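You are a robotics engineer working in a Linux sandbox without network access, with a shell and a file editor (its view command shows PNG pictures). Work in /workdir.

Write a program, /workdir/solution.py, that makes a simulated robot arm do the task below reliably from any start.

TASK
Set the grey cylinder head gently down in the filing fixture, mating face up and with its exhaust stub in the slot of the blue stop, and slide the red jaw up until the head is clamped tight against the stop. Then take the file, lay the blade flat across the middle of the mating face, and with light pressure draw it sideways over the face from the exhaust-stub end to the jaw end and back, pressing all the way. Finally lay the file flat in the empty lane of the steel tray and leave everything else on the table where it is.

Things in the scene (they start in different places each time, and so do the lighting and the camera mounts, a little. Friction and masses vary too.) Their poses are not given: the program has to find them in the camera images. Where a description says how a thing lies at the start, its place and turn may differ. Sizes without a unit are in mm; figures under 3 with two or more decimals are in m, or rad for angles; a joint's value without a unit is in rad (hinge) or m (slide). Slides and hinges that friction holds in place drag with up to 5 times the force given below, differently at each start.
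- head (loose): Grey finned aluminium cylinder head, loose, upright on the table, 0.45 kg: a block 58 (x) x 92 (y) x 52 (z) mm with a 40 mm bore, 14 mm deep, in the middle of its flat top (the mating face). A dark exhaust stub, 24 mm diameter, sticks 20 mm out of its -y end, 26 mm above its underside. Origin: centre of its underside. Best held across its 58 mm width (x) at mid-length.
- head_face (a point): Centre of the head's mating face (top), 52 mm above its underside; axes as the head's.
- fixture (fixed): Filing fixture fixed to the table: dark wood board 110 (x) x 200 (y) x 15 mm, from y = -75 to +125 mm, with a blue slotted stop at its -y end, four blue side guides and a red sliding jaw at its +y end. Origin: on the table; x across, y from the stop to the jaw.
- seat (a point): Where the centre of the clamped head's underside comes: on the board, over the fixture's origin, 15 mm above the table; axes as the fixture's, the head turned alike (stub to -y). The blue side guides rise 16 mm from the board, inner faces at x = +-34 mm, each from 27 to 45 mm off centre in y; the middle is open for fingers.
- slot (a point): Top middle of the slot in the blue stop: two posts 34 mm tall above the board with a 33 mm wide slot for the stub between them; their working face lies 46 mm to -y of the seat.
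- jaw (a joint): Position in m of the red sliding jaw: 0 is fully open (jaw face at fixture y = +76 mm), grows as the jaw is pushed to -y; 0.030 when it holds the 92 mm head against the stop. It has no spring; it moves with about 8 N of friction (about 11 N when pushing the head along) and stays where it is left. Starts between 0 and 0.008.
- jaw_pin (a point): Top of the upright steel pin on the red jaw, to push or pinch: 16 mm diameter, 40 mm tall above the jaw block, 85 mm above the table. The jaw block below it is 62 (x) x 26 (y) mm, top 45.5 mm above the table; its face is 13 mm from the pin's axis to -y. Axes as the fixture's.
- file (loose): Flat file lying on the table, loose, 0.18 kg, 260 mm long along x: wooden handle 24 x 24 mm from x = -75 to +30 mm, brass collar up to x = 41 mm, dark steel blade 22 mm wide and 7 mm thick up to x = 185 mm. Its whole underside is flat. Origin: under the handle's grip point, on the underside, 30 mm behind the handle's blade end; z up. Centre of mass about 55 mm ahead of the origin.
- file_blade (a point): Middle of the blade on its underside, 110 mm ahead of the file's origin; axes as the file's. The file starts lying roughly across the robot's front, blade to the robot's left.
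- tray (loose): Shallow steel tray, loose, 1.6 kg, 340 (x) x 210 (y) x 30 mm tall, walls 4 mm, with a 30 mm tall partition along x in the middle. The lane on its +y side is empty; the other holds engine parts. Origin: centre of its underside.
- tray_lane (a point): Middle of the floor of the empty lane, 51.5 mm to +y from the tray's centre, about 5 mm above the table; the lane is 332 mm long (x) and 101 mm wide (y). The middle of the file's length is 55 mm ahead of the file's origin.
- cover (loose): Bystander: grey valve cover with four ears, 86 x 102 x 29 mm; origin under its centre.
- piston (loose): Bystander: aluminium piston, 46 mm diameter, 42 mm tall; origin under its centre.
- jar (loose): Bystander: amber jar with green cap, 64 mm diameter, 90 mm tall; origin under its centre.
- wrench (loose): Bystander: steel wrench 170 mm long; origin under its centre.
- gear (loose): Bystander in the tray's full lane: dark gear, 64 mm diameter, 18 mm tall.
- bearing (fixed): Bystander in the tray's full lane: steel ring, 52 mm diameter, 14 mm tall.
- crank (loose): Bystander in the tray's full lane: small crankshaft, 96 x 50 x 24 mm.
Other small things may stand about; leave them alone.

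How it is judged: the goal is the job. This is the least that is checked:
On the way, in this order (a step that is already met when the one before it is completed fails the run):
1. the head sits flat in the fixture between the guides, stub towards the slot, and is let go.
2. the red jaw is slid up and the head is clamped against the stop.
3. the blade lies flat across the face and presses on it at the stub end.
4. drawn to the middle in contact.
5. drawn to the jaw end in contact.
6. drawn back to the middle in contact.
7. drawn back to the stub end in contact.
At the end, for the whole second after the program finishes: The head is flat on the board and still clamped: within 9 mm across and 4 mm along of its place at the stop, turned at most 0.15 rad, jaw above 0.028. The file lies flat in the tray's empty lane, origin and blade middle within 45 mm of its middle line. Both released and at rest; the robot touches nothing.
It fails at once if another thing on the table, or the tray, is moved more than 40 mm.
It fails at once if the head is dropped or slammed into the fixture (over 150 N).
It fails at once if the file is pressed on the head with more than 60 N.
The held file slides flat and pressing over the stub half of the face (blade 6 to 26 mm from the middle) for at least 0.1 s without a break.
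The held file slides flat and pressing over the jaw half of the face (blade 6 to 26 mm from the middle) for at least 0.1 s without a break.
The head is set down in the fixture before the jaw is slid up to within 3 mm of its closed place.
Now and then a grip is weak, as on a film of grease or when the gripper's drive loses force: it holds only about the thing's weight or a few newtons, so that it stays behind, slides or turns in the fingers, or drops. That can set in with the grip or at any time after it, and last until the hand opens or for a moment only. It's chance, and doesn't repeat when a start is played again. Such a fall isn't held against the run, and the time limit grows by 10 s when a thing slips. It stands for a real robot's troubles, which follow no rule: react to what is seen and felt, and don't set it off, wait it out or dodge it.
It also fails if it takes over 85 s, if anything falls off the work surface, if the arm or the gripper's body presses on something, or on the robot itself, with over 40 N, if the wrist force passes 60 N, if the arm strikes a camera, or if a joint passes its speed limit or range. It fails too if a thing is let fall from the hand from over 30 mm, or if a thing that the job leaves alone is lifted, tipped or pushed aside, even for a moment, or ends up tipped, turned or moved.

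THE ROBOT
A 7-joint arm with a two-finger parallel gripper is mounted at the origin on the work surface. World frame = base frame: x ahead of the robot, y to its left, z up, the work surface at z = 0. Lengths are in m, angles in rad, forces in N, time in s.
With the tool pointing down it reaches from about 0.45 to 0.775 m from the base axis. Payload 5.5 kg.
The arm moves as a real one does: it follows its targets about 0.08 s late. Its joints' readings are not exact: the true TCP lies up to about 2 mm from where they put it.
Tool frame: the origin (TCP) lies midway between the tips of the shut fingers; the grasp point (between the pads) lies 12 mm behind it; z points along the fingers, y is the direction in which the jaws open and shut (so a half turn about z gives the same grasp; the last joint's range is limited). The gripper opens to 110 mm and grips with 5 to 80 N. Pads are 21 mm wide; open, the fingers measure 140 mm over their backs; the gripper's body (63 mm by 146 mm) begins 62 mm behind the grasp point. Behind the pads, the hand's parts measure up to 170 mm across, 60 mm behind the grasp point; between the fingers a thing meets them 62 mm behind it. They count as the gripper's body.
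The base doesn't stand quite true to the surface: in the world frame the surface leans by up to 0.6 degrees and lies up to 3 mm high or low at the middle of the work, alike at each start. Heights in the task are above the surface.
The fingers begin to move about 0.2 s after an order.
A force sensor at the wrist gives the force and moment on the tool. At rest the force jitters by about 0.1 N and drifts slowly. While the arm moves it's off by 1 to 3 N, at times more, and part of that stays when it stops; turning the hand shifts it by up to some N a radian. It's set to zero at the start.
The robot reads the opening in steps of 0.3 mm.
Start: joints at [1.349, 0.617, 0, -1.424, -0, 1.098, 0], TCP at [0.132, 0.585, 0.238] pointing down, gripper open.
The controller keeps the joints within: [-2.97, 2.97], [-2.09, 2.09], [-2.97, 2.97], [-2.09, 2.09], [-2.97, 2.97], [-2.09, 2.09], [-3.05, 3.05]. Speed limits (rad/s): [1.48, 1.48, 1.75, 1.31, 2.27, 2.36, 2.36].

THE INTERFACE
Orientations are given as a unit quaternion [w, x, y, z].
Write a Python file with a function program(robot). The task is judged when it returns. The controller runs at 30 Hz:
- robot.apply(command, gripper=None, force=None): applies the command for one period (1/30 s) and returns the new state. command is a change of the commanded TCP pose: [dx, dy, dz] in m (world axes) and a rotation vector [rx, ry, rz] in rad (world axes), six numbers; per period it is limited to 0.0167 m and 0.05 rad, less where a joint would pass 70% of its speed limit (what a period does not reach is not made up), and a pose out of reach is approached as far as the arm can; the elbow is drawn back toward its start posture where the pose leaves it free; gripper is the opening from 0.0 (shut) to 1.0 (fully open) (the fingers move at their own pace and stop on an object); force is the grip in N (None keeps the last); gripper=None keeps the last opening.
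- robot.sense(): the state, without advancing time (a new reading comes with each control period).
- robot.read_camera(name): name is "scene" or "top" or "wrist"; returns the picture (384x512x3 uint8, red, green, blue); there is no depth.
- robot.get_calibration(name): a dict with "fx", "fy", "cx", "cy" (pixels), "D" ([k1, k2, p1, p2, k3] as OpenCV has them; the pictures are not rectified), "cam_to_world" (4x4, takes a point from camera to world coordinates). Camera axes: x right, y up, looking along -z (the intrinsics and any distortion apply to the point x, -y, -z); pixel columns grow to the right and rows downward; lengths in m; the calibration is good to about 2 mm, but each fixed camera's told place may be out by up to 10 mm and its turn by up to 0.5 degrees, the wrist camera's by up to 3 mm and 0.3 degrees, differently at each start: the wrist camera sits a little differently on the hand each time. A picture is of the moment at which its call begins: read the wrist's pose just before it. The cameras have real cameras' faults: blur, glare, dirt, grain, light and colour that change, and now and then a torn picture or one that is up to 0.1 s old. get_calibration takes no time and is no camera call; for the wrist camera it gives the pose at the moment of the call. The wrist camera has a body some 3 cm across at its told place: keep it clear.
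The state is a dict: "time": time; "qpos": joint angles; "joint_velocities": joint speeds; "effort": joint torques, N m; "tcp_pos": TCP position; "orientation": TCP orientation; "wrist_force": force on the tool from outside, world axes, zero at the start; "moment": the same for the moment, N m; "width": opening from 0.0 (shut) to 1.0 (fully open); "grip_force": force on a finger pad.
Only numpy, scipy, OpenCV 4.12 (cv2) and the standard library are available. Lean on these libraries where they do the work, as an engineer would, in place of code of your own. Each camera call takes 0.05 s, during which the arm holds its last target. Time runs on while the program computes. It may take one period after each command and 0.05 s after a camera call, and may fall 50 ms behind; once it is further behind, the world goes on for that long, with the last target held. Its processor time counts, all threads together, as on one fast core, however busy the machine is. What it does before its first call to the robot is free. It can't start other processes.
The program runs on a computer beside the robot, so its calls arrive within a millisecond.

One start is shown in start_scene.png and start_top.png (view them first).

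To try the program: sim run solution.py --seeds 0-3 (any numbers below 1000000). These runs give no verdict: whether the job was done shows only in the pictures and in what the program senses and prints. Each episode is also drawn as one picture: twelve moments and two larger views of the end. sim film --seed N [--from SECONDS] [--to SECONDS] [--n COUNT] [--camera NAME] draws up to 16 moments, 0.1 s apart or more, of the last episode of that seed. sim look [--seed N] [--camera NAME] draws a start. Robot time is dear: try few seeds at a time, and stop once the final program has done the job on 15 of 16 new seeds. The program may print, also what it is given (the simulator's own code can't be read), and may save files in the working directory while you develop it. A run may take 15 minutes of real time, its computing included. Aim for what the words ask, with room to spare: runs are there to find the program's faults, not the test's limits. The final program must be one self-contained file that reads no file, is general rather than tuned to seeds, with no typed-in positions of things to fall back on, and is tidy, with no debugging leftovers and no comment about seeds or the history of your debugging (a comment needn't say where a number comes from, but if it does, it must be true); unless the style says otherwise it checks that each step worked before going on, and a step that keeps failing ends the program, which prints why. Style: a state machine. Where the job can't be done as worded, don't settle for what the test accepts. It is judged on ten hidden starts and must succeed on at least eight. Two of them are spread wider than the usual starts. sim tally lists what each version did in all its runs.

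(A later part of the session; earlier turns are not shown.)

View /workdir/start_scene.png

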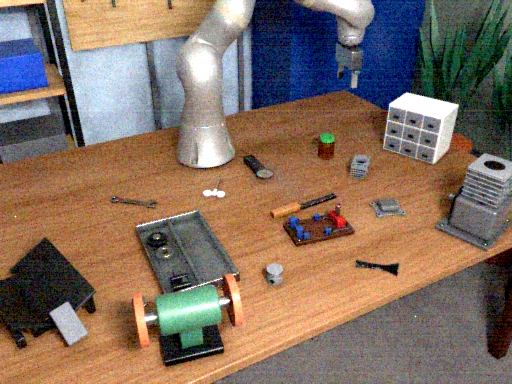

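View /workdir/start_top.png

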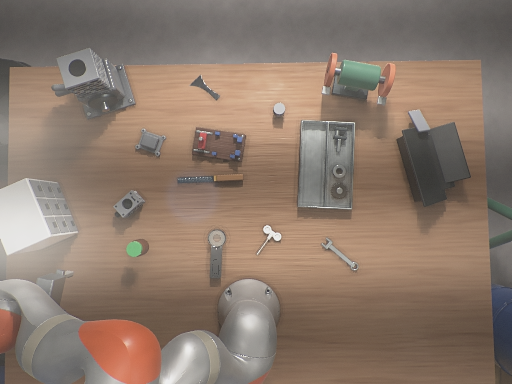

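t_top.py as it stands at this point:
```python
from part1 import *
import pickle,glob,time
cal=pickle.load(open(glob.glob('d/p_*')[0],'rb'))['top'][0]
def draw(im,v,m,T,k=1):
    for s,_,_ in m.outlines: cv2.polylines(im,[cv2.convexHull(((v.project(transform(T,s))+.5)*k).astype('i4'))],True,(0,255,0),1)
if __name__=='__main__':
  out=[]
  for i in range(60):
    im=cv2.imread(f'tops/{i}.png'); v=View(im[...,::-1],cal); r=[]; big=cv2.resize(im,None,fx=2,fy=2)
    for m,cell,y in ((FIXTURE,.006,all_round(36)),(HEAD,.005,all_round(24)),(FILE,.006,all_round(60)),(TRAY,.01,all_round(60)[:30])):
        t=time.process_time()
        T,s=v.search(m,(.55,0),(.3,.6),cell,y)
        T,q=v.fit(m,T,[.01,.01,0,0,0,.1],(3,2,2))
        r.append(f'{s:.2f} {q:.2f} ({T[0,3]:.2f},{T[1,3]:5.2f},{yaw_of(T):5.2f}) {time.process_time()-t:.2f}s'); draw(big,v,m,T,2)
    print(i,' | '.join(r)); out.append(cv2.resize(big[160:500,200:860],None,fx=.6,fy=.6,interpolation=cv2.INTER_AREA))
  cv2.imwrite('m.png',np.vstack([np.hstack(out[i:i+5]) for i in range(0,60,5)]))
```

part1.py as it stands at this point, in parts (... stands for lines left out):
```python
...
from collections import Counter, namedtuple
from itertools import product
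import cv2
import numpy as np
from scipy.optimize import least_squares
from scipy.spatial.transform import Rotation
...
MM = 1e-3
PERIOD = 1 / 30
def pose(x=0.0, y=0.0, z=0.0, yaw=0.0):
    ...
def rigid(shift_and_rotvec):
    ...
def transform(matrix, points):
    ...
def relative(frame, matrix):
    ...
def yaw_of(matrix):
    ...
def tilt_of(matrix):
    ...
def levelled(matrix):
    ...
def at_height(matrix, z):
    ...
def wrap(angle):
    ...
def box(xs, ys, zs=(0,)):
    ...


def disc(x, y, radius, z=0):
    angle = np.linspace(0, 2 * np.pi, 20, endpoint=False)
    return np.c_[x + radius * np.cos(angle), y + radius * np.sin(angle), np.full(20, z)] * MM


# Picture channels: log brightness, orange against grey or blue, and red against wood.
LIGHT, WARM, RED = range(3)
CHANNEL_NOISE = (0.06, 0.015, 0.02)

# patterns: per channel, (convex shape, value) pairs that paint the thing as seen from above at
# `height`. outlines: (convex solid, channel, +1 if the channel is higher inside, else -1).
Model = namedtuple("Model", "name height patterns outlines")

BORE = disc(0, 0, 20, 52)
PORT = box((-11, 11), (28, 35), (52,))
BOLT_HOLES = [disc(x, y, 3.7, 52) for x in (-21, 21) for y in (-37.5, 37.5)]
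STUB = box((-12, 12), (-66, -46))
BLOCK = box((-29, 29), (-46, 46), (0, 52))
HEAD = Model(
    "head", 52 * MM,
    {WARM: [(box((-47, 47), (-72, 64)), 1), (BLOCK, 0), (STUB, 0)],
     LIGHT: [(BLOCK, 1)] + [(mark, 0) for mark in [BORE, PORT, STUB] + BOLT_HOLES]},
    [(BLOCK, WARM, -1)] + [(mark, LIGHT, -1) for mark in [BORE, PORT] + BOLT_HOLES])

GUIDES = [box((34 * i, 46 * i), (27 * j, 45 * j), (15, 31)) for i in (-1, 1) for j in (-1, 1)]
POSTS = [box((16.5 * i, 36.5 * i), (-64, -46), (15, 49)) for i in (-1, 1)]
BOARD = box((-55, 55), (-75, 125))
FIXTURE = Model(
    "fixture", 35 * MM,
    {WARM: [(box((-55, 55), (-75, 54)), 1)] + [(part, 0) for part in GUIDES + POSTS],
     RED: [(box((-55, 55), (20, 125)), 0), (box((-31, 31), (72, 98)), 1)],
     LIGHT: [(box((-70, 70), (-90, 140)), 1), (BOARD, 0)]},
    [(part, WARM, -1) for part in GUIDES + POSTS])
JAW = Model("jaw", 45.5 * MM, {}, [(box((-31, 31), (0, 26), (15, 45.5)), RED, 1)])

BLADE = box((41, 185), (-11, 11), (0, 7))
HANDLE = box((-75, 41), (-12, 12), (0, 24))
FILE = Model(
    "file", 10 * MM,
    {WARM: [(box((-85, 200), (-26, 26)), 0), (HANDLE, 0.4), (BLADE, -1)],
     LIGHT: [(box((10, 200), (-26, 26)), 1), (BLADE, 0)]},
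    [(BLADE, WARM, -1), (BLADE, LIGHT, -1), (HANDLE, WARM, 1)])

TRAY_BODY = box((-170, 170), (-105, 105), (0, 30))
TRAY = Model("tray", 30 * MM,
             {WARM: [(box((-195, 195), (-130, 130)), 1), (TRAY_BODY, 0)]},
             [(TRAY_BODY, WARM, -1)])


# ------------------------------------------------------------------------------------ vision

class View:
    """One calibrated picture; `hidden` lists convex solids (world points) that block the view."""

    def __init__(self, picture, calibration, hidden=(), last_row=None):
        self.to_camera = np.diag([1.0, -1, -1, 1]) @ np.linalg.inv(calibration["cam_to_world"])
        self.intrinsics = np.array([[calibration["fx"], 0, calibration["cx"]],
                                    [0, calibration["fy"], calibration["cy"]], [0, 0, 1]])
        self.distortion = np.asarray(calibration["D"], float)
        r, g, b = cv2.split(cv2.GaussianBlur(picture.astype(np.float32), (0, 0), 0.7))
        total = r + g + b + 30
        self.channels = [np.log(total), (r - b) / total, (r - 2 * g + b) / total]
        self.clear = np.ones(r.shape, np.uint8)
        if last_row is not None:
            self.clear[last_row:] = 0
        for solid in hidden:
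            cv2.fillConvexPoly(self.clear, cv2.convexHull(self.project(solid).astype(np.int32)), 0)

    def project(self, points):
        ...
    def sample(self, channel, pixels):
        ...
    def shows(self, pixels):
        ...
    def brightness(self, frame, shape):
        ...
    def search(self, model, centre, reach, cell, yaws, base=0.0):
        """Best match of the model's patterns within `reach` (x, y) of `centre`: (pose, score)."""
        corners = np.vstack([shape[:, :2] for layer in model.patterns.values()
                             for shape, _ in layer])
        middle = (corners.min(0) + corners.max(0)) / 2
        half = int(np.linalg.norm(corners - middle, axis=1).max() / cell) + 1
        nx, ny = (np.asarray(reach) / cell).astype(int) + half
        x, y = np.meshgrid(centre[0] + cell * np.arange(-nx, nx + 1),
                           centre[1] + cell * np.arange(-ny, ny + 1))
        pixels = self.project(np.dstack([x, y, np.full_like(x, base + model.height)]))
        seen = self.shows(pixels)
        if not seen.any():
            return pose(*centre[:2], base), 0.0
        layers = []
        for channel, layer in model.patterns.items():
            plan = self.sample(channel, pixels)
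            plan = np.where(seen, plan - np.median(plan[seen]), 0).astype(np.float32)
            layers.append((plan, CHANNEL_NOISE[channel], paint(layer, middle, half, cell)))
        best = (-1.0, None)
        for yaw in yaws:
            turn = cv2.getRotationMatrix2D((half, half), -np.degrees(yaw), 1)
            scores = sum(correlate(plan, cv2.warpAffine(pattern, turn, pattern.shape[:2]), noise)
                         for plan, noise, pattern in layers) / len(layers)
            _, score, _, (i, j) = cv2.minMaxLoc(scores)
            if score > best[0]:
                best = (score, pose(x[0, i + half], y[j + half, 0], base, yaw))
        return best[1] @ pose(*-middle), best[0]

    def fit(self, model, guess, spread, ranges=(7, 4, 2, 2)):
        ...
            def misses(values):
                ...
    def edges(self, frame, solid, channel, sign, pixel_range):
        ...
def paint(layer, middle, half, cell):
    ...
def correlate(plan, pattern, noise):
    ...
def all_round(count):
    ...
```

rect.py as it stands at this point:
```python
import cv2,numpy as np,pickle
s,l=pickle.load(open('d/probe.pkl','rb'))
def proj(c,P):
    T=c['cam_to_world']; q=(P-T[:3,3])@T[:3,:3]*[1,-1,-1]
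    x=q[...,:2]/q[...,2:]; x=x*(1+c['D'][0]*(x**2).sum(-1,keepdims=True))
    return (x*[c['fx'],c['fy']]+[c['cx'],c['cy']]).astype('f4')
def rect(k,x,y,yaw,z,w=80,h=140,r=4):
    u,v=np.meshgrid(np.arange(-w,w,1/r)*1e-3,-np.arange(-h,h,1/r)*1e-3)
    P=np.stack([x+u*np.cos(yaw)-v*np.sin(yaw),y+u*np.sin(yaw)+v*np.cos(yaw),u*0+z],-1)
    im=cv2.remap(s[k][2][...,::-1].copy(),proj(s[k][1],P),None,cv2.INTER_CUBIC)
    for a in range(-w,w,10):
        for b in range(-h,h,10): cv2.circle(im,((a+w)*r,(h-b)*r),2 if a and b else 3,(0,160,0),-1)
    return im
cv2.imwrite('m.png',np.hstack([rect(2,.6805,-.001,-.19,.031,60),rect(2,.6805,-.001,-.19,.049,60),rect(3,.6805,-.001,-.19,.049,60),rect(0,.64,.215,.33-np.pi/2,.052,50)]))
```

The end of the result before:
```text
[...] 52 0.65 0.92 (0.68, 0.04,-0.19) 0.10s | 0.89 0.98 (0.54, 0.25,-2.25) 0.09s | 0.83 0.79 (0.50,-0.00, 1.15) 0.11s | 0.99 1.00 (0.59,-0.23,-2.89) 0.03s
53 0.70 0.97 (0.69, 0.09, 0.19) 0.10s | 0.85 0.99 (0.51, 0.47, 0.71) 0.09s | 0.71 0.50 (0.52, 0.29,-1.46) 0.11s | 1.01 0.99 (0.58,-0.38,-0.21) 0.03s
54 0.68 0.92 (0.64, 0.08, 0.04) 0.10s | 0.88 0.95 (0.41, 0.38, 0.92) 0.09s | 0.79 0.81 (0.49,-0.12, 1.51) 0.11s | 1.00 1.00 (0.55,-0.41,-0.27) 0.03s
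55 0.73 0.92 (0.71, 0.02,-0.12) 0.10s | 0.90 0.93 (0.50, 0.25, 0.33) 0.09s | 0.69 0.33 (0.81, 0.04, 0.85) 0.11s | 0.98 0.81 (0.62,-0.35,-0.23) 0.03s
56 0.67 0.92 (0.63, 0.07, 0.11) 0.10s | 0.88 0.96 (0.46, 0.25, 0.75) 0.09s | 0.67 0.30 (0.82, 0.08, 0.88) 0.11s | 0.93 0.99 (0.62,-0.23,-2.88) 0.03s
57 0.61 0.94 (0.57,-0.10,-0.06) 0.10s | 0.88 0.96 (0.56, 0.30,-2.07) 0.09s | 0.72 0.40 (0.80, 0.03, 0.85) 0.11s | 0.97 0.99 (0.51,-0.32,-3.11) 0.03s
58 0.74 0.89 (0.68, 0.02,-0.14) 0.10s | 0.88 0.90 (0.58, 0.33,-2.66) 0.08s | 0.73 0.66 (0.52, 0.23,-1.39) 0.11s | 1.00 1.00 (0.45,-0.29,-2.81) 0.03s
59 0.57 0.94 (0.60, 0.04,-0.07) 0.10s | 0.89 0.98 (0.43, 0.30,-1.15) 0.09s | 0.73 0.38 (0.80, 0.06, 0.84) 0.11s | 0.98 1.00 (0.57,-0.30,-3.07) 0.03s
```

```bash
cd /workdir; cat > t.py <<'E'
from t_top import *
rows=[]
for i in (0,9,11,13,14,20,27,37):
    im=cv2.imread(f'tops/{i}.png'); v=View(im[...,::-1],cal)
    sl=np.s_[130:220,180:330]
    r=[im[sl]]+[cv2.cvtColor(np.clip(128+(c[sl]-np.median(c[sl]))/n*12,0,255).astype('u1'),cv2.COLOR_GRAY2BGR) for c,n in zip(v.channels,CHANNEL_NOISE)]
    rows.append(np.hstack(r))
cv2.imwrite('m.png',cv2.resize(np.vstack(rows),None,fx=2.3,fy=2.3))
E
python3 t.py
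```

View /workdir/m.png

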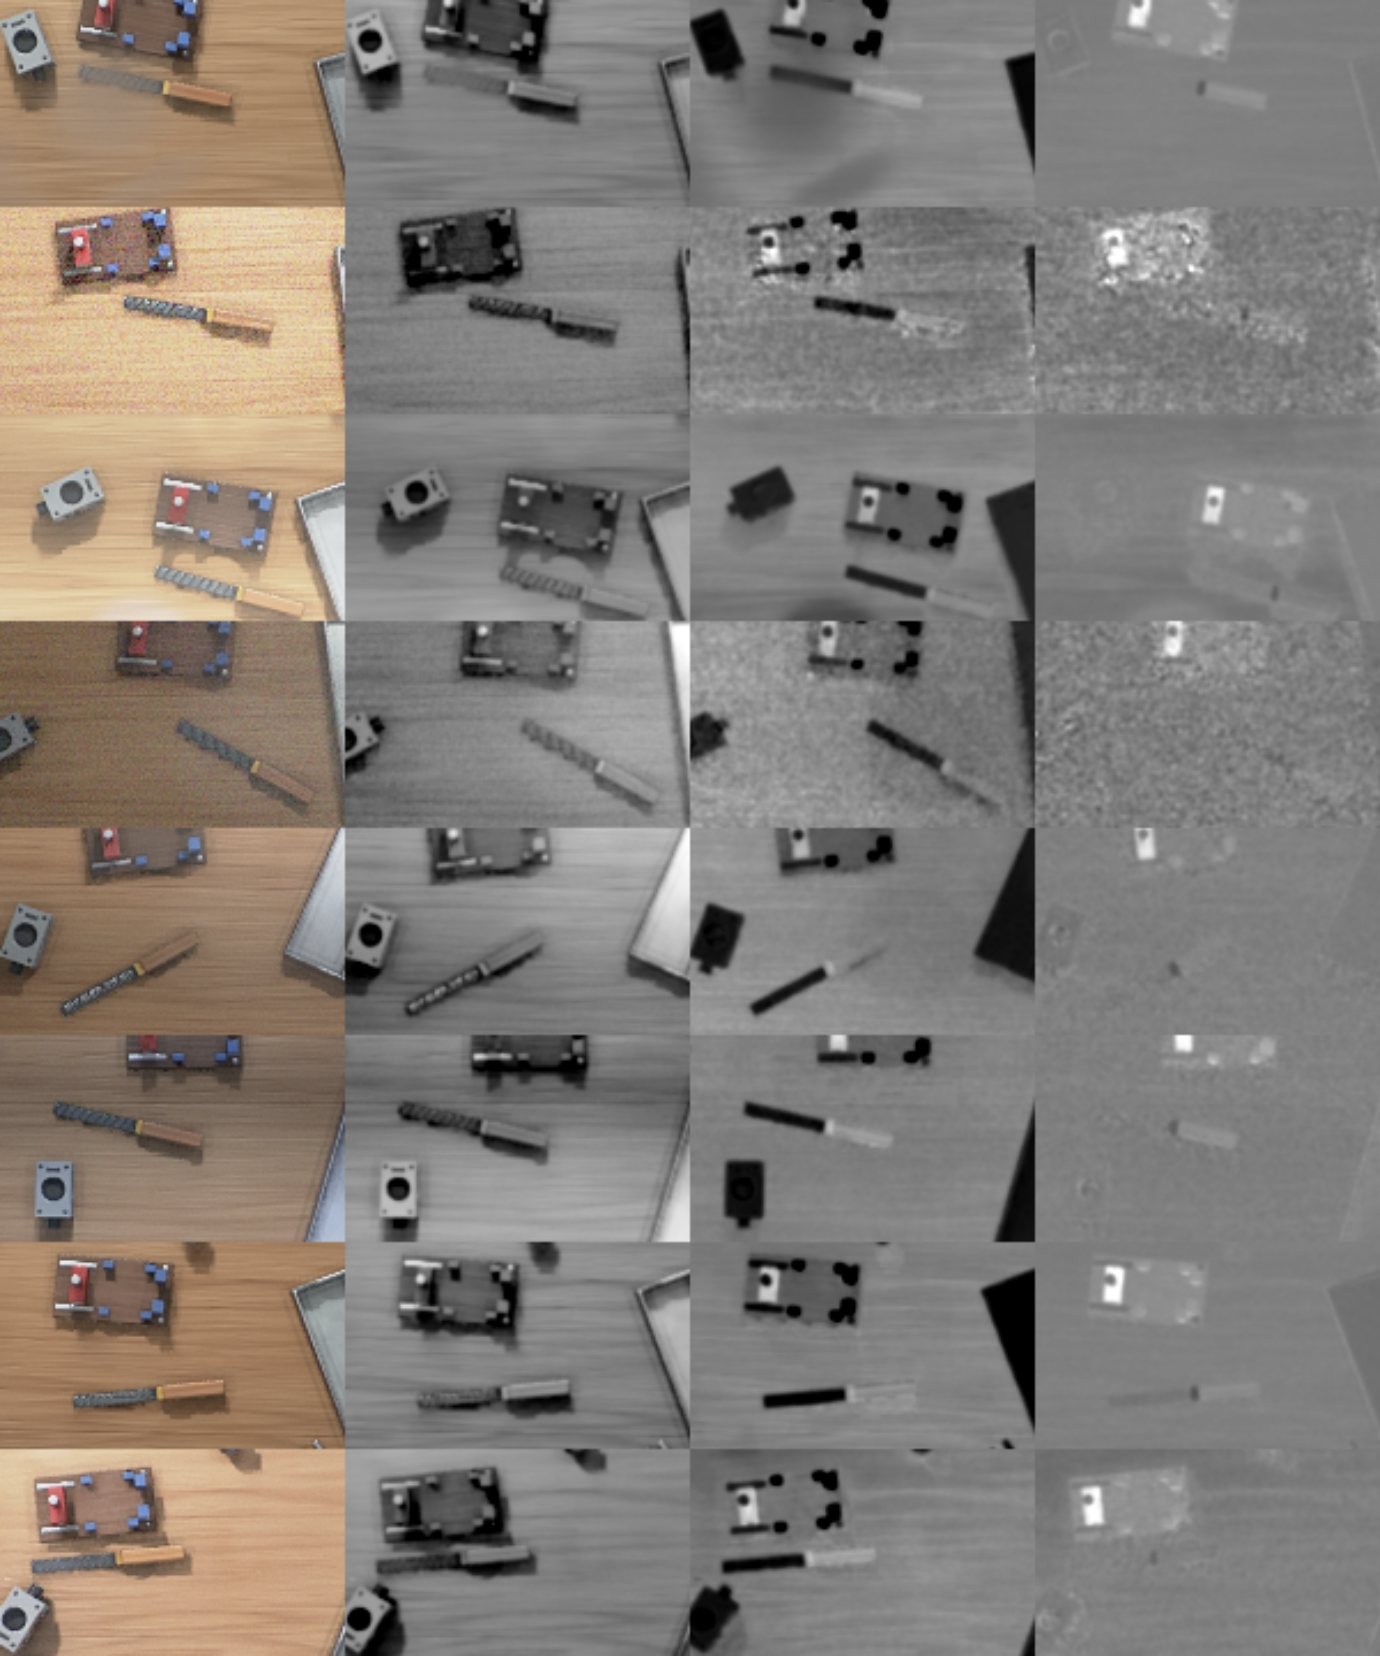

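```bash
cd /workdir; python3 - <<'E'
s=open('part1.py').read()
s=s.replace('''    {WARM: [(box((-85, 200), (-26, 26)), 0), (HANDLE, 0.4), (BLADE, -1)],
     LIGHT: [(box((10, 200), (-26, 26)), 1), (BLADE, 0)]},
    [(BLADE, WARM, -1), (BLADE, LIGHT, -1), (HANDLE, WARM, 1)])''','''    {WARM: [(box((-75, 200), (-24, 24)), 0), (HANDLE, 0.2), (COLLAR, 0.6), (BLADE, -1)]},
    [(BLADE, WARM, -1), (HANDLE, WARM, 1)])''')
s=s.replace('''HANDLE = box(''','''COLLAR = box((30, 41), (-12, 12))
HANDLE = box(''')
open('part1.py','w').write(s)
E
cat > t.py <<'E'
from t_top import *
for i in range(60):
    im=cv2.imread(f'tops/{i}.png'); v=View(im[...,::-1],cal); r=[]
    y=all_round(90)
    T,s=v.search(FILE,(.55,0),(.3,.6),.005,y[abs(y-1.57)<1.2]); T,q=v.fit(FILE,T,[.01,.01,0,0,0,.1],(3,2,2))
    _,sr=v.search(FILE,(.55,0),(.3,.6),.005,y[abs(y+1.57)<1.2])
    v2=View(im[...,::-1],cal,[transform(T,box((-30,200),(-20,20)))]); T2,s2=v2.search(FILE,(.5,0),(.35,.6),.005,y)
    H,sh=v.search(HEAD,(.55,0),(.3,.6),.005,all_round(24)); v2=View(im[...,::-1],cal,[transform(H,box((-50,50),(-70,70),(52,)))]); H2,sh2=v2.search(HEAD,(.55,0),(.3,.6),.005,all_round(24))
    print(i,f'{s:.2f} {q:.2f} rev {sr:.2f} other {s2:.2f}',T[:2,3].round(2),round(yaw_of(T),2),T2[:2,3].round(2),f'head {sh:.2f} {sh2:.2f}',H2[:2,3].round(2))
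E
OMP_NUM_THREADS=1 python3 t.py
cat > t_w.py <<'E'
from t_top import *
np.set_printoptions(precision=4,suppress=True)
s,l=pickle.load(open('d/probe.pkl','rb'))
ims=[]
for (n,c,im,st) in s:
    m,g={'head':(HEAD,(.64,.22)),'fix':(FIXTURE,(.68,.02)),'file':(FILE,(.57,0)),'tray':(TRAY,(.47,-.41))}[n]
    t=time.process_time()
    v=View(im,c,last_row=315)
    T,sc=v.search(m,g,(.05,.05),.003 if n!='tray' else .006,all_round(72))
    t1=time.process_time()
    T2,q=v.fit(m,T,[.01,.01,.004,0,0,.1])
    print(n,sc,q,T[:3,3],yaw_of(T),T2[:3,3],yaw_of(T2),t1-t,time.process_time()-t1)
    b=cv2.resize(im[...,::-1],None,fx=1.3,fy=1.3); draw(b,v,m,T2,1.3); ims.append(b)
ims+=[b*0]*2
cv2.imwrite('m.png',np.vstack([np.hstack(ims[i:i+3]) for i in (0,3,6)]))
E
OMP_NUM_THREADS=1 python3 t_w.py
```

View /workdir/m.png

```text
0 0.83 0.95 rev 0.80 other 0.81 [ 0.56 -0.05] 1.35 [ 0.19 -0.4 ] head 0.90 0.49 [ 0.37 -0.5 ]
1 0.94 0.90 rev 0.90 other 0.82 [0.53 0.  ] 1.79 [ 0.28 -0.22] head 0.88 0.50 [0.49 0.14]
2 0.92 0.72 rev 0.90 other 0.83 [ 0.41 -0.1 ] 1.05 [ 0.16 -0.35] head 0.86 0.55 [0.48 0.01]
3 0.92 0.57 rev 0.91 other 0.82 [0.47 0.01] 1.48 [ 0.23 -0.42] head 0.89 0.57 [ 0.69 -0.16]
4 0.94 0.80 rev 0.89 other 0.82 [ 0.43 -0.07] 1.63 [ 0.19 -0.41] head 0.86 0.53 [0.59 0.04]
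5 0.94 0.70 rev 0.90 other 0.83 [0.47 0.07] 1.81 [ 0.26 -0.45] head 0.84 0.58 [ 0.68 -0.02]
6 0.93 0.72 rev 0.90 other 0.82 [ 0.41 -0.13] 1.23 [ 0.23 -0.43] head 0.83 0.54 [ 0.43 -0.05]
7 0.93 0.72 rev 0.92 other 0.82 [ 0.46 -0.14] 1.5 [ 0.22 -0.44] head 0.91 0.53 [0.47 0.  ]
8 0.95 0.68 rev 0.91 other 0.84 [ 0.48 -0.17] 1.26 [ 0.22 -0.33] head 0.88 0.56 [ 0.51 -0.03]
9 0.91 0.75 rev 0.87 other 0.80 [ 0.52 -0.12] 1.38 [ 0.26 -0.42] head 0.87 0.59 [0.66 0.01]
10 0.94 0.78 rev 0.90 other 0.84 [0.58 0.07] 1.65 [ 0.16 -0.4 ] head 0.86 0.54 [ 0.71 -0.07]
11 0.91 0.72 rev 0.89 other 0.82 [ 0.4  -0.17] 1.29 [ 0.15 -0.41] head 0.87 0.56 [ 0.54 -0.17]
12 0.93 0.88 rev 0.90 other 0.84 [ 0.48 -0.02] 1.7 [ 0.18 -0.45] head 0.88 0.61 [ 0.7 -0.1]
13 0.87 0.80 rev 0.90 other 0.81 [ 0.45 -0.19] 1.05 [ 0.14 -0.37] head 0.88 0.54 [ 0.51 -0.07]
14 0.87 0.70 rev 0.92 other 0.82 [0.5 0. ] 2.06 [ 0.18 -0.39] head 0.90 0.61 [ 0.71 -0.04]
15 0.92 0.62 rev 0.92 other 0.82 [ 0.44 -0.1 ] 1.2 [ 0.16 -0.41] head 0.88 0.58 [0.6  0.01]
16 0.93 0.82 rev 0.91 other 0.82 [ 0.48 -0.13] 1.2 [ 0.13 -0.39] head 0.82 0.57 [ 0.65 -0.15]
17 0.94 0.70 rev 0.90 other 0.80 [ 0.49 -0.02] 1.43 [ 0.14 -0.41] head 0.90 0.53 [ 0.5  -0.41]
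18 0.94 0.75 rev 0.92 other 0.83 [ 0.53 -0.03] 1.95 [ 0.18 -0.45] head 0.88 0.58 [ 0.68 -0.02]
19 0.93 0.85 rev 0.88 other 0.82 [0.45 0.05] 1.29 [ 0.17 -0.35] head 0.90 0.55 [ 0.6  -0.08]
20 0.95 0.82 rev 0.91 other 0.83 [ 0.55 -0.  ] 1.32 [ 0.18 -0.34] head 0.90 0.58 [ 0.71 -0.11]
21 0.95 0.90 rev 0.92 other 0.82 [ 0.47 -0.18] 1.34 [ 0.2 -0.4] head 0.83 0.55 [ 0.5  -0.04]
22 0.94 0.68 rev 0.91 other 0.75 [ 0.46 -0.14] 1.75 [0.81 0.04] head 0.91 0.53 [ 0.43 -0.03]
23 0.92 0.75 rev 0.92 other 0.81 [ 0.47 -0.04] 1.73 [ 0.26 -0.16] head 0.90 0.54 [0.57 0.05]
24 0.95 0.85 rev 0.90 other 0.82 [0.56 0.03] 1.97 [ 0.2  -0.43] head 0.85 0.53 [ 0.69 -0.06]
25 0.91 0.65 rev 0.88 other 0.84 [ 0.46 -0.11] 1.68 [ 0.21 -0.37] head 0.87 0.58 [ 0.7  -0.18]
26 0.94 0.78 rev 0.92 other 0.83 [ 0.57 -0.04] 1.82 [ 0.09 -0.38] head 0.83 0.61 [ 0.68 -0.04]
27 0.92 0.72 rev 0.89 other 0.82 [ 0.46 -0.04] 1.63 [ 0.2  -0.37] head 0.80 0.51 [ 0.63 -0.01]
28 0.91 0.88 rev 0.88 other 0.79 [0.42 0.  ] 1.55 [ 0.1  -0.47] head 0.80 0.51 [0.42 0.14]
29 0.96 0.80 rev 0.89 other 0.82 [ 0.41 -0.14] 1.26 [ 0.26 -0.45] head 0.85 0.54 [ 0.45 -0.  ]
30 0.95 0.82 rev 0.92 other 0.82 [ 0.56 -0.09] 1.74 [ 0.2 -0.4] head 0.90 0.57 [0.67 0.04]
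31 0.93 0.65 rev 0.77 other 0.82 [0.49 0.06] 1.96 [ 0.18 -0.42] head 0.88 0.56 [0.66 0.01]
32 0.92 0.78 rev 0.74 other 0.80 [0.53 0.03] 1.43 [ 0.25 -0.43] head 0.81 0.53 [0.55 0.17]
33 0.93 0.93 rev 0.93 other 0.81 [ 0.47 -0.01] 1.68 [ 0.37 -0.23] head 0.85 0.52 [0.44 0.13]
34 0.91 0.90 rev 0.87 other 0.83 [ 0.45 -0.13] 1.56 [ 0.16 -0.33] head 0.86 0.51 [0.69 0.06]
35 0.94 0.93 rev 0.82 other 0.73 [ 0.44 -0.08] 1.66 [0.81 0.06] head 0.90 0.57 [ 0.59 -0.13]
36 0.94 0.97 rev 0.91 other 0.83 [0.49 0.01] 2.01 [ 0.31 -0.21] head 0.85 0.54 [ 0.69 -0.05]
37 0.94 0.88 rev 0.88 other 0.81 [0.53 0.03] 1.64 [ 0.11 -0.37] head 0.84 0.52 [ 0.31 -0.46]
38 0.95 0.80 rev 0.90 other 0.82 [ 0.47 -0.16] 1.19 [ 0.36 -0.19] head 0.85 0.57 [ 0.72 -0.09]
39 0.84 0.85 rev 0.78 other 0.82 [0.55 0.04] 1.66 [ 0.16 -0.41] head 0.86 0.51 [ 0.65 -0.02]
40 0.92 0.93 rev 0.70 other 0.75 [ 0.49 -0.02] 1.49 [0.8  0.05] head 0.86 0.49 [0.5  0.12]
41 0.92 1.00 rev 0.81 other 0.82 [ 0.58 -0.13] 1.48 [ 0.23 -0.45] head 0.85 0.58 [ 0.73 -0.04]
42 0.94 0.97 rev 0.91 other 0.83 [ 0.53 -0.11] 1.13 [ 0.19 -0.35] head 0.89 0.58 [ 0.7  -0.06]
43 0.93 0.85 rev 0.81 other 0.82 [ 0.45 -0.1 ] 1.49 [ 0.17 -0.4 ] head 0.88 0.58 [ 0.67 -0.11]
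44 0.94 0.72 rev 0.90 other 0.82 [0.44 0.04] 1.88 [ 0.12 -0.42] head 0.88 0.58 [ 0.65 -0.07]
45 0.95 0.82 rev 0.85 other 0.81 [ 0.48 -0.05] 1.4 [ 0.4  -0.23] head 0.85 0.55 [ 0.46 -0.43]
46 0.93 0.82 rev 0.90 other 0.73 [ 0.45 -0.02] 1.35 [0.12 0.13] head 0.87 0.58 [0.58 0.02]
47 0.94 0.75 rev 0.91 other 0.82 [ 0.45 -0.04] 1.48 [ 0.38 -0.27] head 0.90 0.50 [ 0.49 -0.39]
48 0.96 0.97 rev 0.93 other 0.80 [ 0.49 -0.09] 1.32 [ 0.09 -0.35] head 0.82 0.56 [ 0.7  -0.18]
49 0.93 0.82 rev 0.91 other 0.82 [0.56 0.03] 1.85 [ 0.13 -0.47] head 0.87 0.60 [0.7  0.03]
50 0.93 0.90 rev 0.91 other 0.82 [0.53 0.  ] 1.23 [ 0.21 -0.41] head 0.93 0.57 [ 0.67 -0.11]
51 0.95 0.82 rev 0.92 other 0.83 [0.46 0.02] 1.82 [ 0.24 -0.42] head 0.89 0.54 [0.41 0.14]
52 0.95 0.88 rev 0.87 other 0.82 [ 0.5 -0. ] 1.15 [ 0.25 -0.43] head 0.89 0.54 [0.55 0.12]
53 0.92 0.90 rev 0.90 other 0.82 [0.55 0.06] 1.68 [ 0.33 -0.23] head 0.85 0.59 [0.7  0.05]
54 0.92 0.93 rev 0.87 other 0.82 [ 0.49 -0.12] 1.51 [ 0.25 -0.4 ] head 0.88 0.53 [0.64 0.04]
55 0.91 0.78 rev 0.90 other 0.82 [ 0.59 -0.13] 1.53 [ 0.22 -0.38] head 0.90 0.59 [ 0.7  -0.02]
56 0.91 0.60 rev 0.89 other 0.80 [ 0.47 -0.01] 1.94 [ 0.17 -0.39] head 0.88 0.54 [0.64 0.03]
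57 0.93 0.90 rev 0.92 other 0.82 [ 0.46 -0.  ] 1.75 [ 0.13 -0.39] head 0.88 0.55 [ 0.57 -0.14]
58 0.94 0.80 rev 0.88 other 0.74 [0.56 0.01] 1.76 [0.79 0.03] head 0.88 0.58 [ 0.67 -0.03]
59 0.92 0.80 rev 0.80 other 0.81 [0.47 0.02] 1.66 [ 0.12 -0.35] head 0.89 0.54 [0.6 0. ]
head 0.7922495603561401 0.8949579831932774 [0.6318 0.2154 0.    ] -1.2217304763960306 [0.6306 0.2147 0.003 ] -1.2098868389941615 0.22570669099999996 0.031781767000000016
fix 0.5338662266731262 0.7575757575757576 [0.6697 0.0014 0.    ] -0.1745329251994332 [0.6729 0.002  0.0016] -0.20238237669207657 0.5078188249999999 0.025667469000000054
fix 0.5080327391624451 0.7132352941176471 [0.6727 0.0014 0.    ] -0.1745329251994332 [0.6729 0.002  0.0026] -0.1974481198194964 0.4998882469999999 0.02715103200000013
fix 0.6280078887939453 0.6546762589928058 [0.6697 0.0044 0.    ] -0.1745329251994332 [0.6723 0.0071 0.0049] -0.1992344458422675 0.507156224 0.026439380999999873
file 0.7482938766479492 0.3108108108108108 [ 0.5531 -0.0526  0.    ] 1.3962634015954638 [ 0.5549 -0.0507 -0.0015] 1.416407784302562 0.16105094600000003 0.023815896999999975
file 0.6339091658592224 0.675 [ 0.5448 -0.0604  0.    ] 1.3089969389957474 [ 0.5469 -0.0621 -0.013 ] 1.3421751650239806 0.18192864100000028 0.02242675599999977
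tray 0.9265062808990479 1.0 [ 0.458 -0.41   0.   ] 0.2617993877991496 [ 0.4603 -0.4073  0.0035] 0.23907171272046088 0.12864543799999995 0.0158386880000001
```

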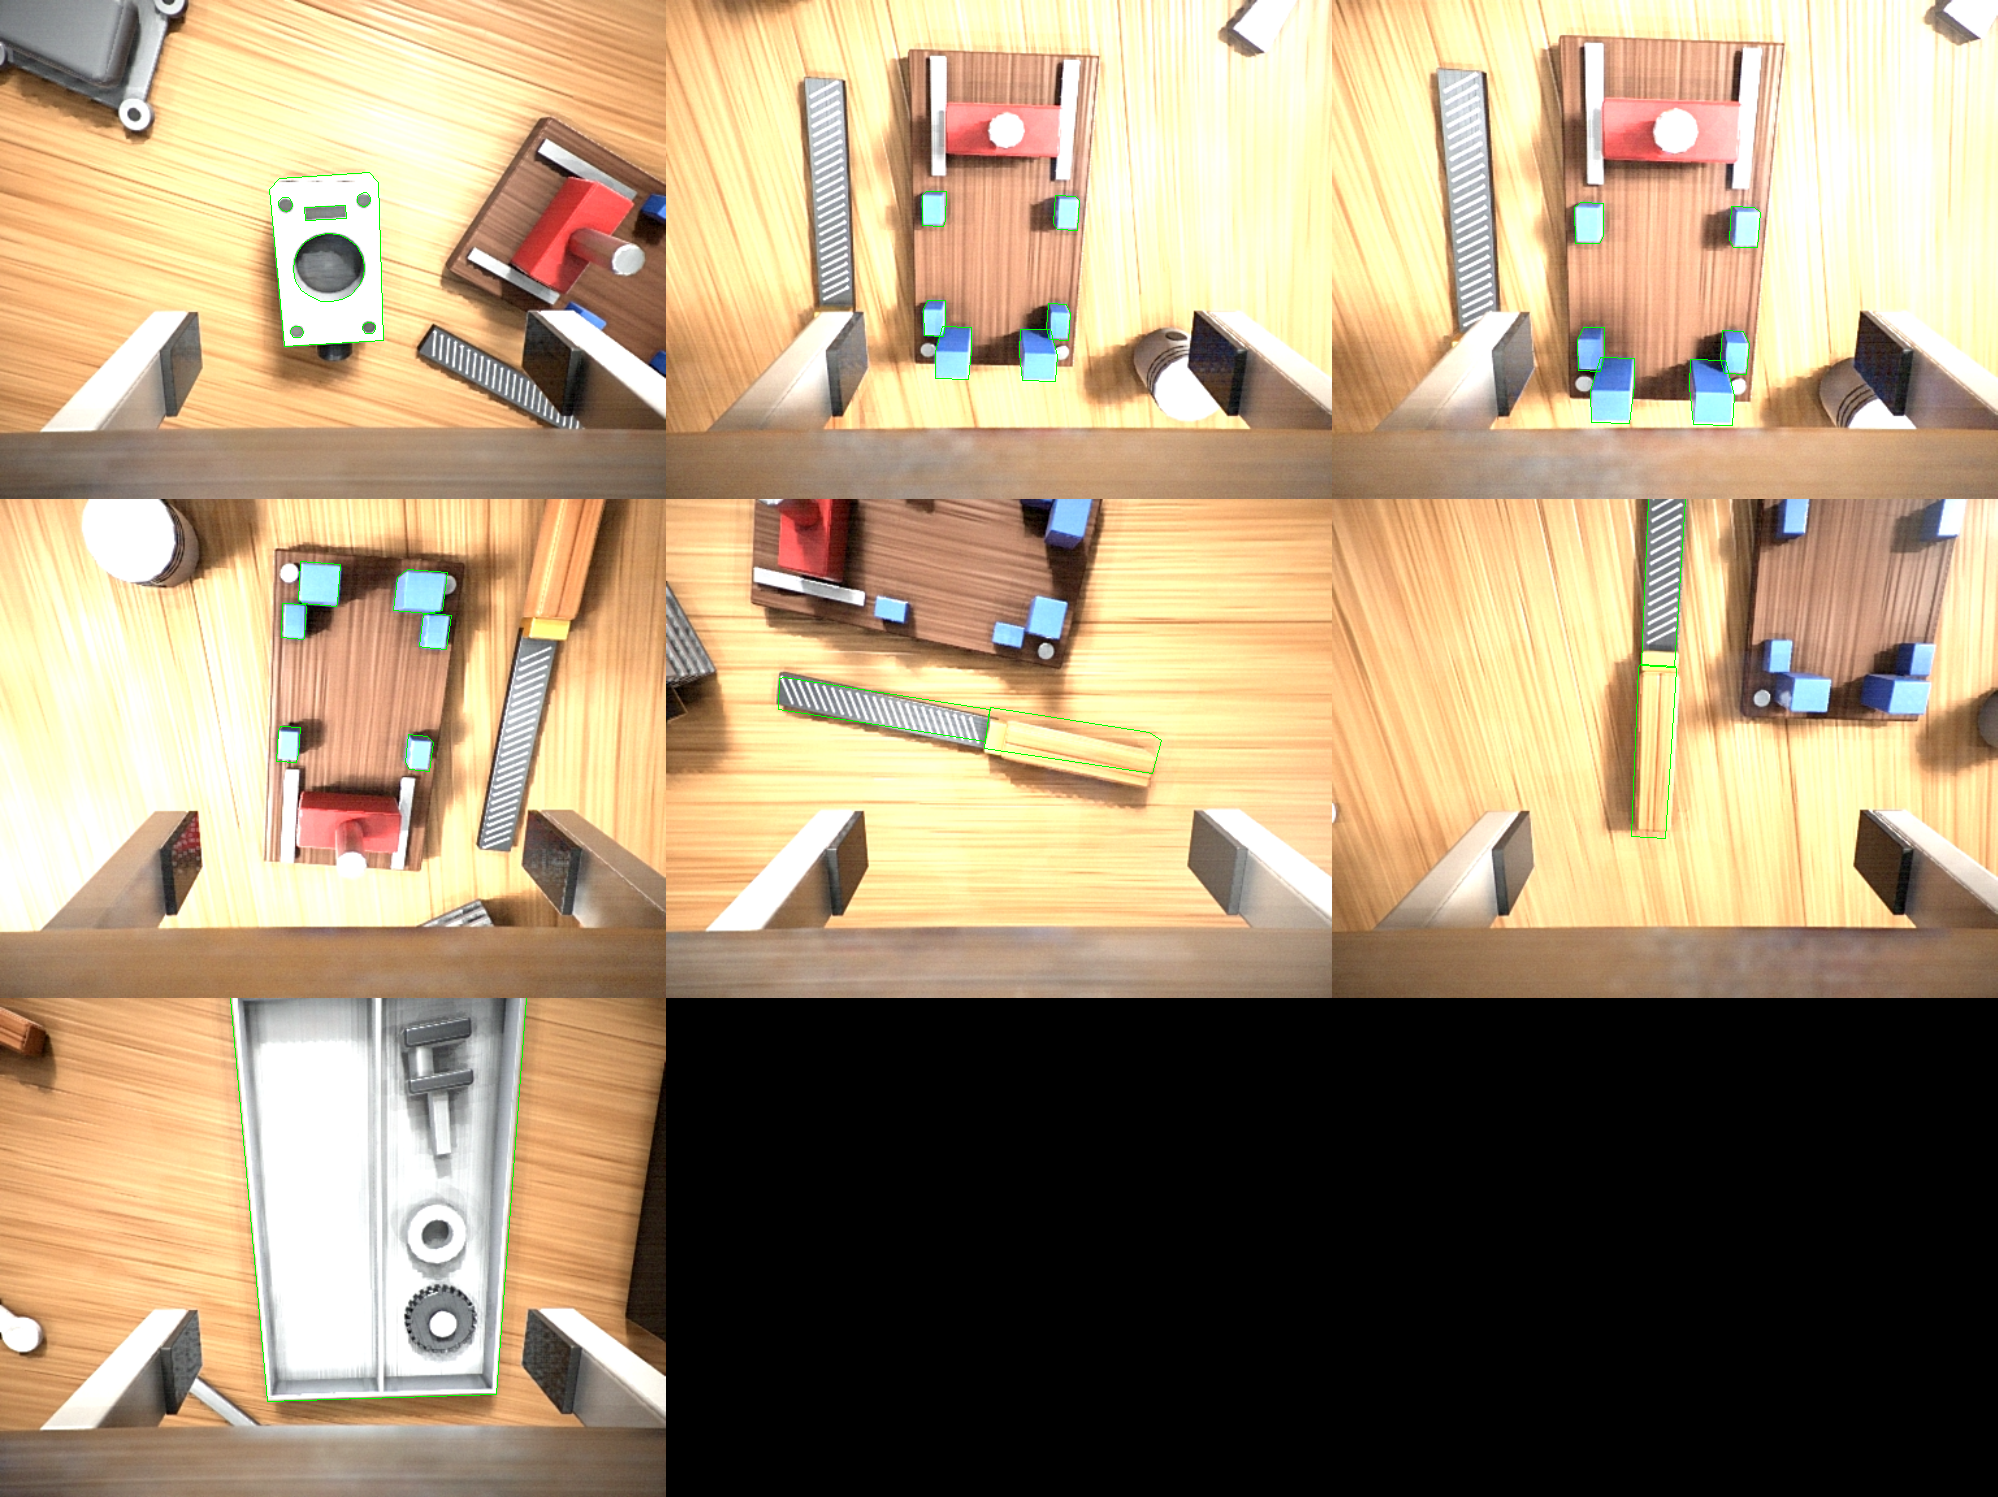

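```bash
cd /workdir; python3 - <<'E'
s=open('part1.py').read()
a=s.index('# Picture channels'); b=s.index('# ------------------------------------------------------------------------------------ vision')
s=s[:a]+'''# Picture channels: log brightness; orange against grey or blue; red against wood; and orange or
# burnt out, which tells wood from dark steel in an overexposed picture too.
LIGHT, WARM, RED, WOOD = range(4)
CHANNEL_NOISE = (0.06, 0.015, 0.02, 0.015)

# patterns: (channel, weight, [(convex shape, value), ...]) paints the thing as seen from above at
# `height`. outlines: (convex solid, channel, +1 if the channel is higher inside, else -1).
Model = namedtuple("Model", "name height patterns outlines")

BORE = disc(0, 0, 20, 52)
PORT = box((-11, 11), (28, 35), (52,))
BOLT_HOLES = [disc(x, y, 3.7, 52) for x in (-21, 21) for y in (-37.5, 37.5)]
STUB = box((-12, 12), (-66, -46))
BLOCK = box((-29, 29), (-46, 46), (0, 52))
HEAD = Model(
    "head", 52 * MM,
    [(WARM, 0.4, [(box((-47, 47), (-72, 64)), 1), (BLOCK, 0), (STUB, 0)]),
     (LIGHT, 0.6, [(BLOCK, 1)] + [(mark, 0) for mark in [BORE, PORT, STUB] + BOLT_HOLES])],
    [(BLOCK, WARM, -1)] + [(mark, LIGHT, -1) for mark in [BORE, PORT] + BOLT_HOLES])

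GUIDES = [box((34 * i, 46 * i), (27 * j, 45 * j), (15, 31)) for i in (-1, 1) for j in (-1, 1)]
POSTS = [box((16.5 * i, 36.5 * i), (-64, -46), (15, 49)) for i in (-1, 1)]
FIXTURE = Model(
    "fixture", 35 * MM,
    [(WARM, 0.5, [(box((-55, 55), (-75, 54)), 1)] + [(part, 0) for part in GUIDES + POSTS]),
     (RED, 0.3, [(box((-55, 55), (20, 125)), 0), (box((-31, 31), (72, 98)), 1)]),
     (LIGHT, 0.2, [(box((-70, 70), (-90, 140)), 1), (box((-55, 55), (-75, 125)), 0)])],
    [(part, WARM, -1) for part in GUIDES + POSTS])
JAW = Model("jaw", 45.5 * MM, [], [(box((-31, 31), (0, 26), (15, 45.5)), RED, 1)])

BLADE = box((41, 185), (-11, 11), (0, 7))
COLLAR = box((30, 41), (-12, 12))
HANDLE = box((-75, 41), (-12, 12), (0, 24))
FILE = Model(
    "file", 10 * MM,
    [(WOOD, 0.8, [(box((-20, 200), (-24, 24)), 1), (BLADE, 0)]),
     (WARM, 0.2, [(box((-75, 38), (-24, 24)), 0), (HANDLE, 0.5), (COLLAR, 1)])],
    [(BLADE, WOOD, -1)])

TRAY_BODY = box((-170, 170), (-105, 105), (0, 30))
TRAY = Model("tray", 30 * MM,
             [(WARM, 1, [(box((-195, 195), (-130, 130)), 1), (TRAY_BODY, 0)])],
             [(TRAY_BODY, WARM, -1)])


'''+s[b:]
s=s.replace('''        self.channels = [np.log(total), (r - b) / total, (r - 2 * g + b) / total]
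''','''        warm = (r - b) / total
        burnt = np.clip((cv2.morphologyEx(r, cv2.MORPH_OPEN, np.ones((7, 7))) - 170) / 80, 0, 1)
        self.channels = [np.log(total), warm, (r - 2 * g + b) / total,
                         np.maximum(warm, 0.2 * burnt + np.minimum(warm, 0))]
''')
s=s.replace('''        corners = np.vstack([shape[:, :2] for layer in model.patterns.values()
                             for shape, _ in layer])''','''        corners = np.vstack([shape[:, :2] for _, _, layer in model.patterns for shape, _ in layer])''')
s=s.replace("for channel, layer in model.patterns.items():","for channel, weight, layer in model.patterns:")
s=s.replace("layers.append((plan, CHANNEL_NOISE[channel], paint","layers.append((plan, weight, CHANNEL_NOISE[channel], paint")
s=s.replace('''            scores = sum(correlate(plan, cv2.warpAffine(pattern, turn, pattern.shape[:2]), noise)
                         for plan, noise, pattern in layers) / len(layers)''','''            scores = sum(
                weight * correlate(plan, cv2.warpAffine(pattern, turn, pattern.shape[:2]), noise)
                for plan, weight, noise, pattern in layers)''')
open('part1.py','w').write(s)
E
sed -i 's/v.fit(m,T,\[.01,.01,.004,0,0,.1\])/v.fit(m,T,[.01,.01,.004*(n!="file"),0,0,.1])/' t_w.py
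OMP_NUM_THREADS=1 python3 t.py | cut -c1-100;OMP_NUM_THREADS=1 python3 t_w.py
```

```text
0 0.70 1.00 rev 0.61 other 0.63 [ 0.56 -0.05] 1.35 [ 0.18 -0.4 ] head 0.90 0.53 [ 0.61 -0.04]
1 0.86 0.95 rev 0.77 other 0.64 [0.53 0.  ] 1.78 [ 0.28 -0.21] head 0.86 0.51 [ 0.51 -0.31]
2 0.81 0.86 rev 0.74 other 0.68 [ 0.42 -0.11] 1.07 [ 0.29 -0.15] head 0.86 0.55 [0.48 0.02]
3 0.80 0.91 rev 0.80 other 0.64 [0.47 0.01] 1.49 [ 0.23 -0.42] head 0.88 0.57 [ 0.69 -0.16]
4 0.84 0.95 rev 0.73 other 0.66 [ 0.43 -0.07] 1.65 [ 0.38 -0.29] head 0.84 0.54 [0.53 0.05]
5 0.84 0.95 rev 0.74 other 0.64 [0.47 0.07] 1.8 [ 0.33 -0.21] head 0.84 0.59 [ 0.68 -0.02]
6 0.81 0.95 rev 0.73 other 0.63 [ 0.41 -0.13] 1.25 [ 0.27 -0.19] head 0.82 0.55 [0.45 0.  ]
7 0.81 0.91 rev 0.79 other 0.64 [ 0.47 -0.14] 1.52 [ 0.22 -0.44] head 0.90 0.53 [0.47 0.01]
8 0.83 0.91 rev 0.76 other 0.65 [ 0.48 -0.17] 1.27 [ 0.21 -0.33] head 0.88 0.56 [ 0.51 -0.03]
9 0.83 0.86 rev 0.70 other 0.63 [ 0.52 -0.12] 1.39 [ 0.3  -0.18] head 0.87 0.61 [0.66 0.01]
10 0.86 0.91 rev 0.72 other 0.65 [0.58 0.08] 1.66 [ 0.16 -0.4 ] head 0.86 0.54 [ 0.71 -0.07]
11 0.81 0.91 rev 0.74 other 0.58 [ 0.4  -0.17] 1.29 [ 0.16 -0.42] head 0.86 0.55 [ 0.54 -0.17]
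12 0.83 0.95 rev 0.70 other 0.64 [ 0.48 -0.02] 1.7 [ 0.25 -0.23] head 0.88 0.62 [ 0.7 -0.1]
13 0.81 0.95 rev 0.69 other 0.62 [ 0.45 -0.19] 1.05 [ 0.36 -0.26] head 0.87 0.53 [ 0.51 -0.07]
14 0.81 0.95 rev 0.74 other 0.64 [0.49 0.  ] 2.06 [ 0.34 -0.23] head 0.90 0.60 [ 0.71 -0.04]
15 0.82 0.95 rev 0.74 other 0.63 [ 0.44 -0.1 ] 1.2 [ 0.31 -0.22] head 0.86 0.58 [0.6  0.01]
16 0.86 0.91 rev 0.75 other 0.66 [ 0.48 -0.13] 1.2 [ 0.27 -0.19] head 0.81 0.59 [ 0.65 -0.15]
17 0.84 0.95 rev 0.75 other 0.60 [ 0.49 -0.02] 1.44 [ 0.13 -0.42] head 0.90 0.54 [ 0.5  -0.41]
18 0.84 0.91 rev 0.75 other 0.64 [ 0.53 -0.03] 1.95 [ 0.18 -0.45] head 0.88 0.58 [ 0.68 -0.02]
19 0.85 0.91 rev 0.79 other 0.63 [0.45 0.04] 1.3 [ 0.17 -0.35] head 0.89 0.55 [0.48 0.17]
20 0.87 0.91 rev 0.73 other 0.63 [ 0.55 -0.  ] 1.32 [ 0.32 -0.15] head 0.89 0.58 [ 0.71 -0.11]
21 0.87 0.91 rev 0.76 other 0.67 [ 0.47 -0.18] 1.35 [ 0.29 -0.18] head 0.82 0.56 [ 0.5  -0.04]
22 0.83 1.00 rev 0.74 other 0.59 [ 0.46 -0.14] 1.76 [0.8  0.04] head 0.90 0.54 [ 0.43 -0.03]
23 0.83 0.91 rev 0.76 other 0.67 [ 0.47 -0.04] 1.74 [ 0.27 -0.16] head 0.89 0.55 [0.57 0.05]
24 0.87 0.91 rev 0.74 other 0.65 [0.56 0.03] 1.97 [ 0.29 -0.21] head 0.84 0.54 [ 0.63 -0.05]
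25 0.82 0.86 rev 0.71 other 0.64 [ 0.46 -0.11] 1.69 [ 0.4  -0.23] head 0.86 0.60 [ 0.7  -0.18]
26 0.85 0.95 rev 0.74 other 0.65 [ 0.57 -0.04] 1.82 [ 0.31 -0.27] head 0.82 0.61 [ 0.68 -0.04]
27 0.79 0.91 rev 0.74 other 0.63 [ 0.46 -0.04] 1.64 [ 0.19 -0.37] head 0.79 0.51 [ 0.63 -0.01]
28 0.84 0.86 rev 0.77 other 0.58 [0.42 0.  ] 1.56 [0.79 0.04] head 0.78 0.52 [0.42 0.14]
29 0.87 0.91 rev 0.73 other 0.64 [ 0.41 -0.14] 1.27 [ 0.32 -0.2 ] head 0.84 0.54 [ 0.45 -0.  ]
30 0.87 0.95 rev 0.76 other 0.64 [ 0.56 -0.09] 1.75 [ 0.19 -0.41] head 0.90 0.59 [0.67 0.04]
31 0.81 0.91 rev 0.58 other 0.63 [0.48 0.06] 1.95 [ 0.17 -0.42] head 0.86 0.57 [0.66 0.01]
32 0.85 0.95 rev 0.73 other 0.63 [0.53 0.03] 1.43 [ 0.25 -0.43] head 0.81 0.53 [ 0.64 -0.1 ]
33 0.86 0.95 rev 0.80 other 0.63 [ 0.47 -0.01] 1.7 [ 0.37 -0.23] head 0.86 0.53 [0.44 0.13]
34 0.84 0.91 rev 0.71 other 0.63 [ 0.45 -0.13] 1.56 [ 0.15 -0.33] head 0.86 0.52 [0.69 0.06]
35 0.86 1.00 rev 0.81 other 0.60 [ 0.44 -0.08] 1.67 [ 0.25 -0.33] head 0.89 0.59 [ 0.59 -0.13]
36 0.87 0.95 rev 0.74 other 0.66 [0.49 0.01] 2.01 [ 0.22 -0.44] head 0.84 0.55 [ 0.69 -0.05]
37 0.86 0.95 rev 0.72 other 0.63 [0.53 0.03] 1.65 [ 0.31 -0.23] head 0.84 0.52 [ 0.31 -0.46]
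38 0.86 0.91 rev 0.74 other 0.63 [ 0.47 -0.16] 1.2 [ 0.36 -0.19] head 0.84 0.57 [ 0.72 -0.08]
39 0.79 0.91 rev 0.72 other 0.62 [0.55 0.04] 1.65 [ 0.15 -0.42] head 0.85 0.52 [ 0.65 -0.02]
40 0.84 0.91 rev 0.71 other 0.61 [ 0.49 -0.02] 1.49 [0.8  0.05] head 0.86 0.50 [0.5  0.13]
41 0.84 1.00 rev 0.73 other 0.63 [ 0.58 -0.13] 1.47 [ 0.23 -0.45] head 0.85 0.59 [ 0.74 -0.04]
42 0.88 0.95 rev 0.76 other 0.70 [ 0.53 -0.11] 1.13 [ 0.31 -0.15] head 0.89 0.60 [ 0.71 -0.05]
43 0.85 0.95 rev 0.77 other 0.64 [ 0.46 -0.09] 1.51 [ 0.3  -0.19] head 0.87 0.58 [ 0.67 -0.11]
44 0.85 0.91 rev 0.74 other 0.64 [0.44 0.04] 1.88 [ 0.3  -0.26] head 0.88 0.58 [ 0.65 -0.07]
45 0.87 0.91 rev 0.76 other 0.63 [ 0.48 -0.05] 1.39 [ 0.4  -0.23] head 0.85 0.55 [ 0.46 -0.43]
46 0.84 0.95 rev 0.73 other 0.66 [ 0.45 -0.01] 1.36 [ 0.25 -0.33] head 0.86 0.58 [0.58 0.02]
47 0.83 1.00 rev 0.72 other 0.63 [ 0.45 -0.04] 1.48 [ 0.38 -0.27] head 0.89 0.50 [ 0.49 -0.39]
48 0.86 0.95 rev 0.74 other 0.62 [ 0.49 -0.09] 1.33 [ 0.32 -0.31] head 0.80 0.56 [ 0.7  -0.18]
49 0.84 0.91 rev 0.77 other 0.64 [0.56 0.04] 1.86 [ 0.3  -0.32] head 0.87 0.61 [0.7  0.03]
50 0.87 0.95 rev 0.74 other 0.63 [0.53 0.01] 1.24 [ 0.34 -0.21] head 0.92 0.58 [ 0.67 -0.11]
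51 0.87 0.91 rev 0.75 other 0.64 [0.46 0.02] 1.83 [ 0.34 -0.21] head 0.88 0.55 [0.41 0.14]
52 0.86 0.86 rev 0.77 other 0.68 [ 0.51 -0.  ] 1.16 [ 0.36 -0.22] head 0.89 0.54 [0.55 0.12]
53 0.87 0.91 rev 0.74 other 0.64 [0.55 0.06] 1.69 [ 0.33 -0.23] head 0.84 0.59 [0.7  0.05]
54 0.85 0.91 rev 0.71 other 0.65 [ 0.49 -0.12] 1.53 [ 0.37 -0.27] head 0.87 0.53 [0.64 0.04]
55 0.83 0.95 rev 0.73 other 0.63 [ 0.59 -0.13] 1.54 [ 0.21 -0.39] head 0.90 0.59 [ 0.7  -0.02]
56 0.77 0.91 rev 0.75 other 0.60 [ 0.47 -0.01] 1.93 [0.81 0.08] head 0.87 0.56 [0.64 0.03]
57 0.86 0.95 rev 0.76 other 0.64 [ 0.46 -0.  ] 1.76 [ 0.3  -0.23] head 0.87 0.55 [ 0.57 -0.14]
58 0.85 0.91 rev 0.73 other 0.66 [0.56 0.01] 1.75 [ 0.24 -0.37] head 0.87 0.58 [ 0.67 -0.02]
59 0.83 0.91 rev 0.74 other 0.64 [0.47 0.02] 1.66 [ 0.32 -0.23] head 0.90 0.54 [0.54 0.  ]
head 0.8000252842903137 0.8949579831932774 [0.6318 0.2154 0.    ] -1.2217304763960306 [0.6306 0.2147 0.003 ] -1.2098868389941615 0.22383773700000004 0.029401243999999993
fix 0.5807439684867859 0.7575757575757576 [0.6727 0.0044 0.    ] -0.1745329251994332 [0.6729 0.002  0.0016] -0.20249012557869117 0.4798284639999999 0.023150627000000146
fix 0.5619219541549683 0.7205882352941176 [0.6727 0.0044 0.    ] -0.1745329251994332 [0.6729 0.002  0.0026] -0.19746855652946577 0.4620179019999999 0.02184562500000009
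fix 0.6741254329681396 0.6546762589928058 [0.6697 0.0044 0.    ] -0.1745329251994332 [0.6723 0.0071 0.0049] -0.1992344458422675 0.4471799259999998 0.023953168000000247
file 0.7041782736778259 0.9726027397260274 [ 0.5531 -0.0526  0.    ] 1.3962634015954638 [ 0.5467 -0.0501  0.    ] 1.3544704993036503 0.2974633139999998 0.015464198000000096
file 0.5596274137496948 0.703125 [ 0.5328 -0.1054  0.    ] 1.3089969389957474 [ 0.5393 -0.106   0.    ] 1.35708157822131 0.2987007250000002 0.015224456999999969
tray 0.9265062808990479 1.0 [ 0.458 -0.41   0.   ] 0.2617993877991496 [ 0.4603 -0.4073  0.0035] 0.23907171272046088 0.11522352300000005 0.012281704000000282
```

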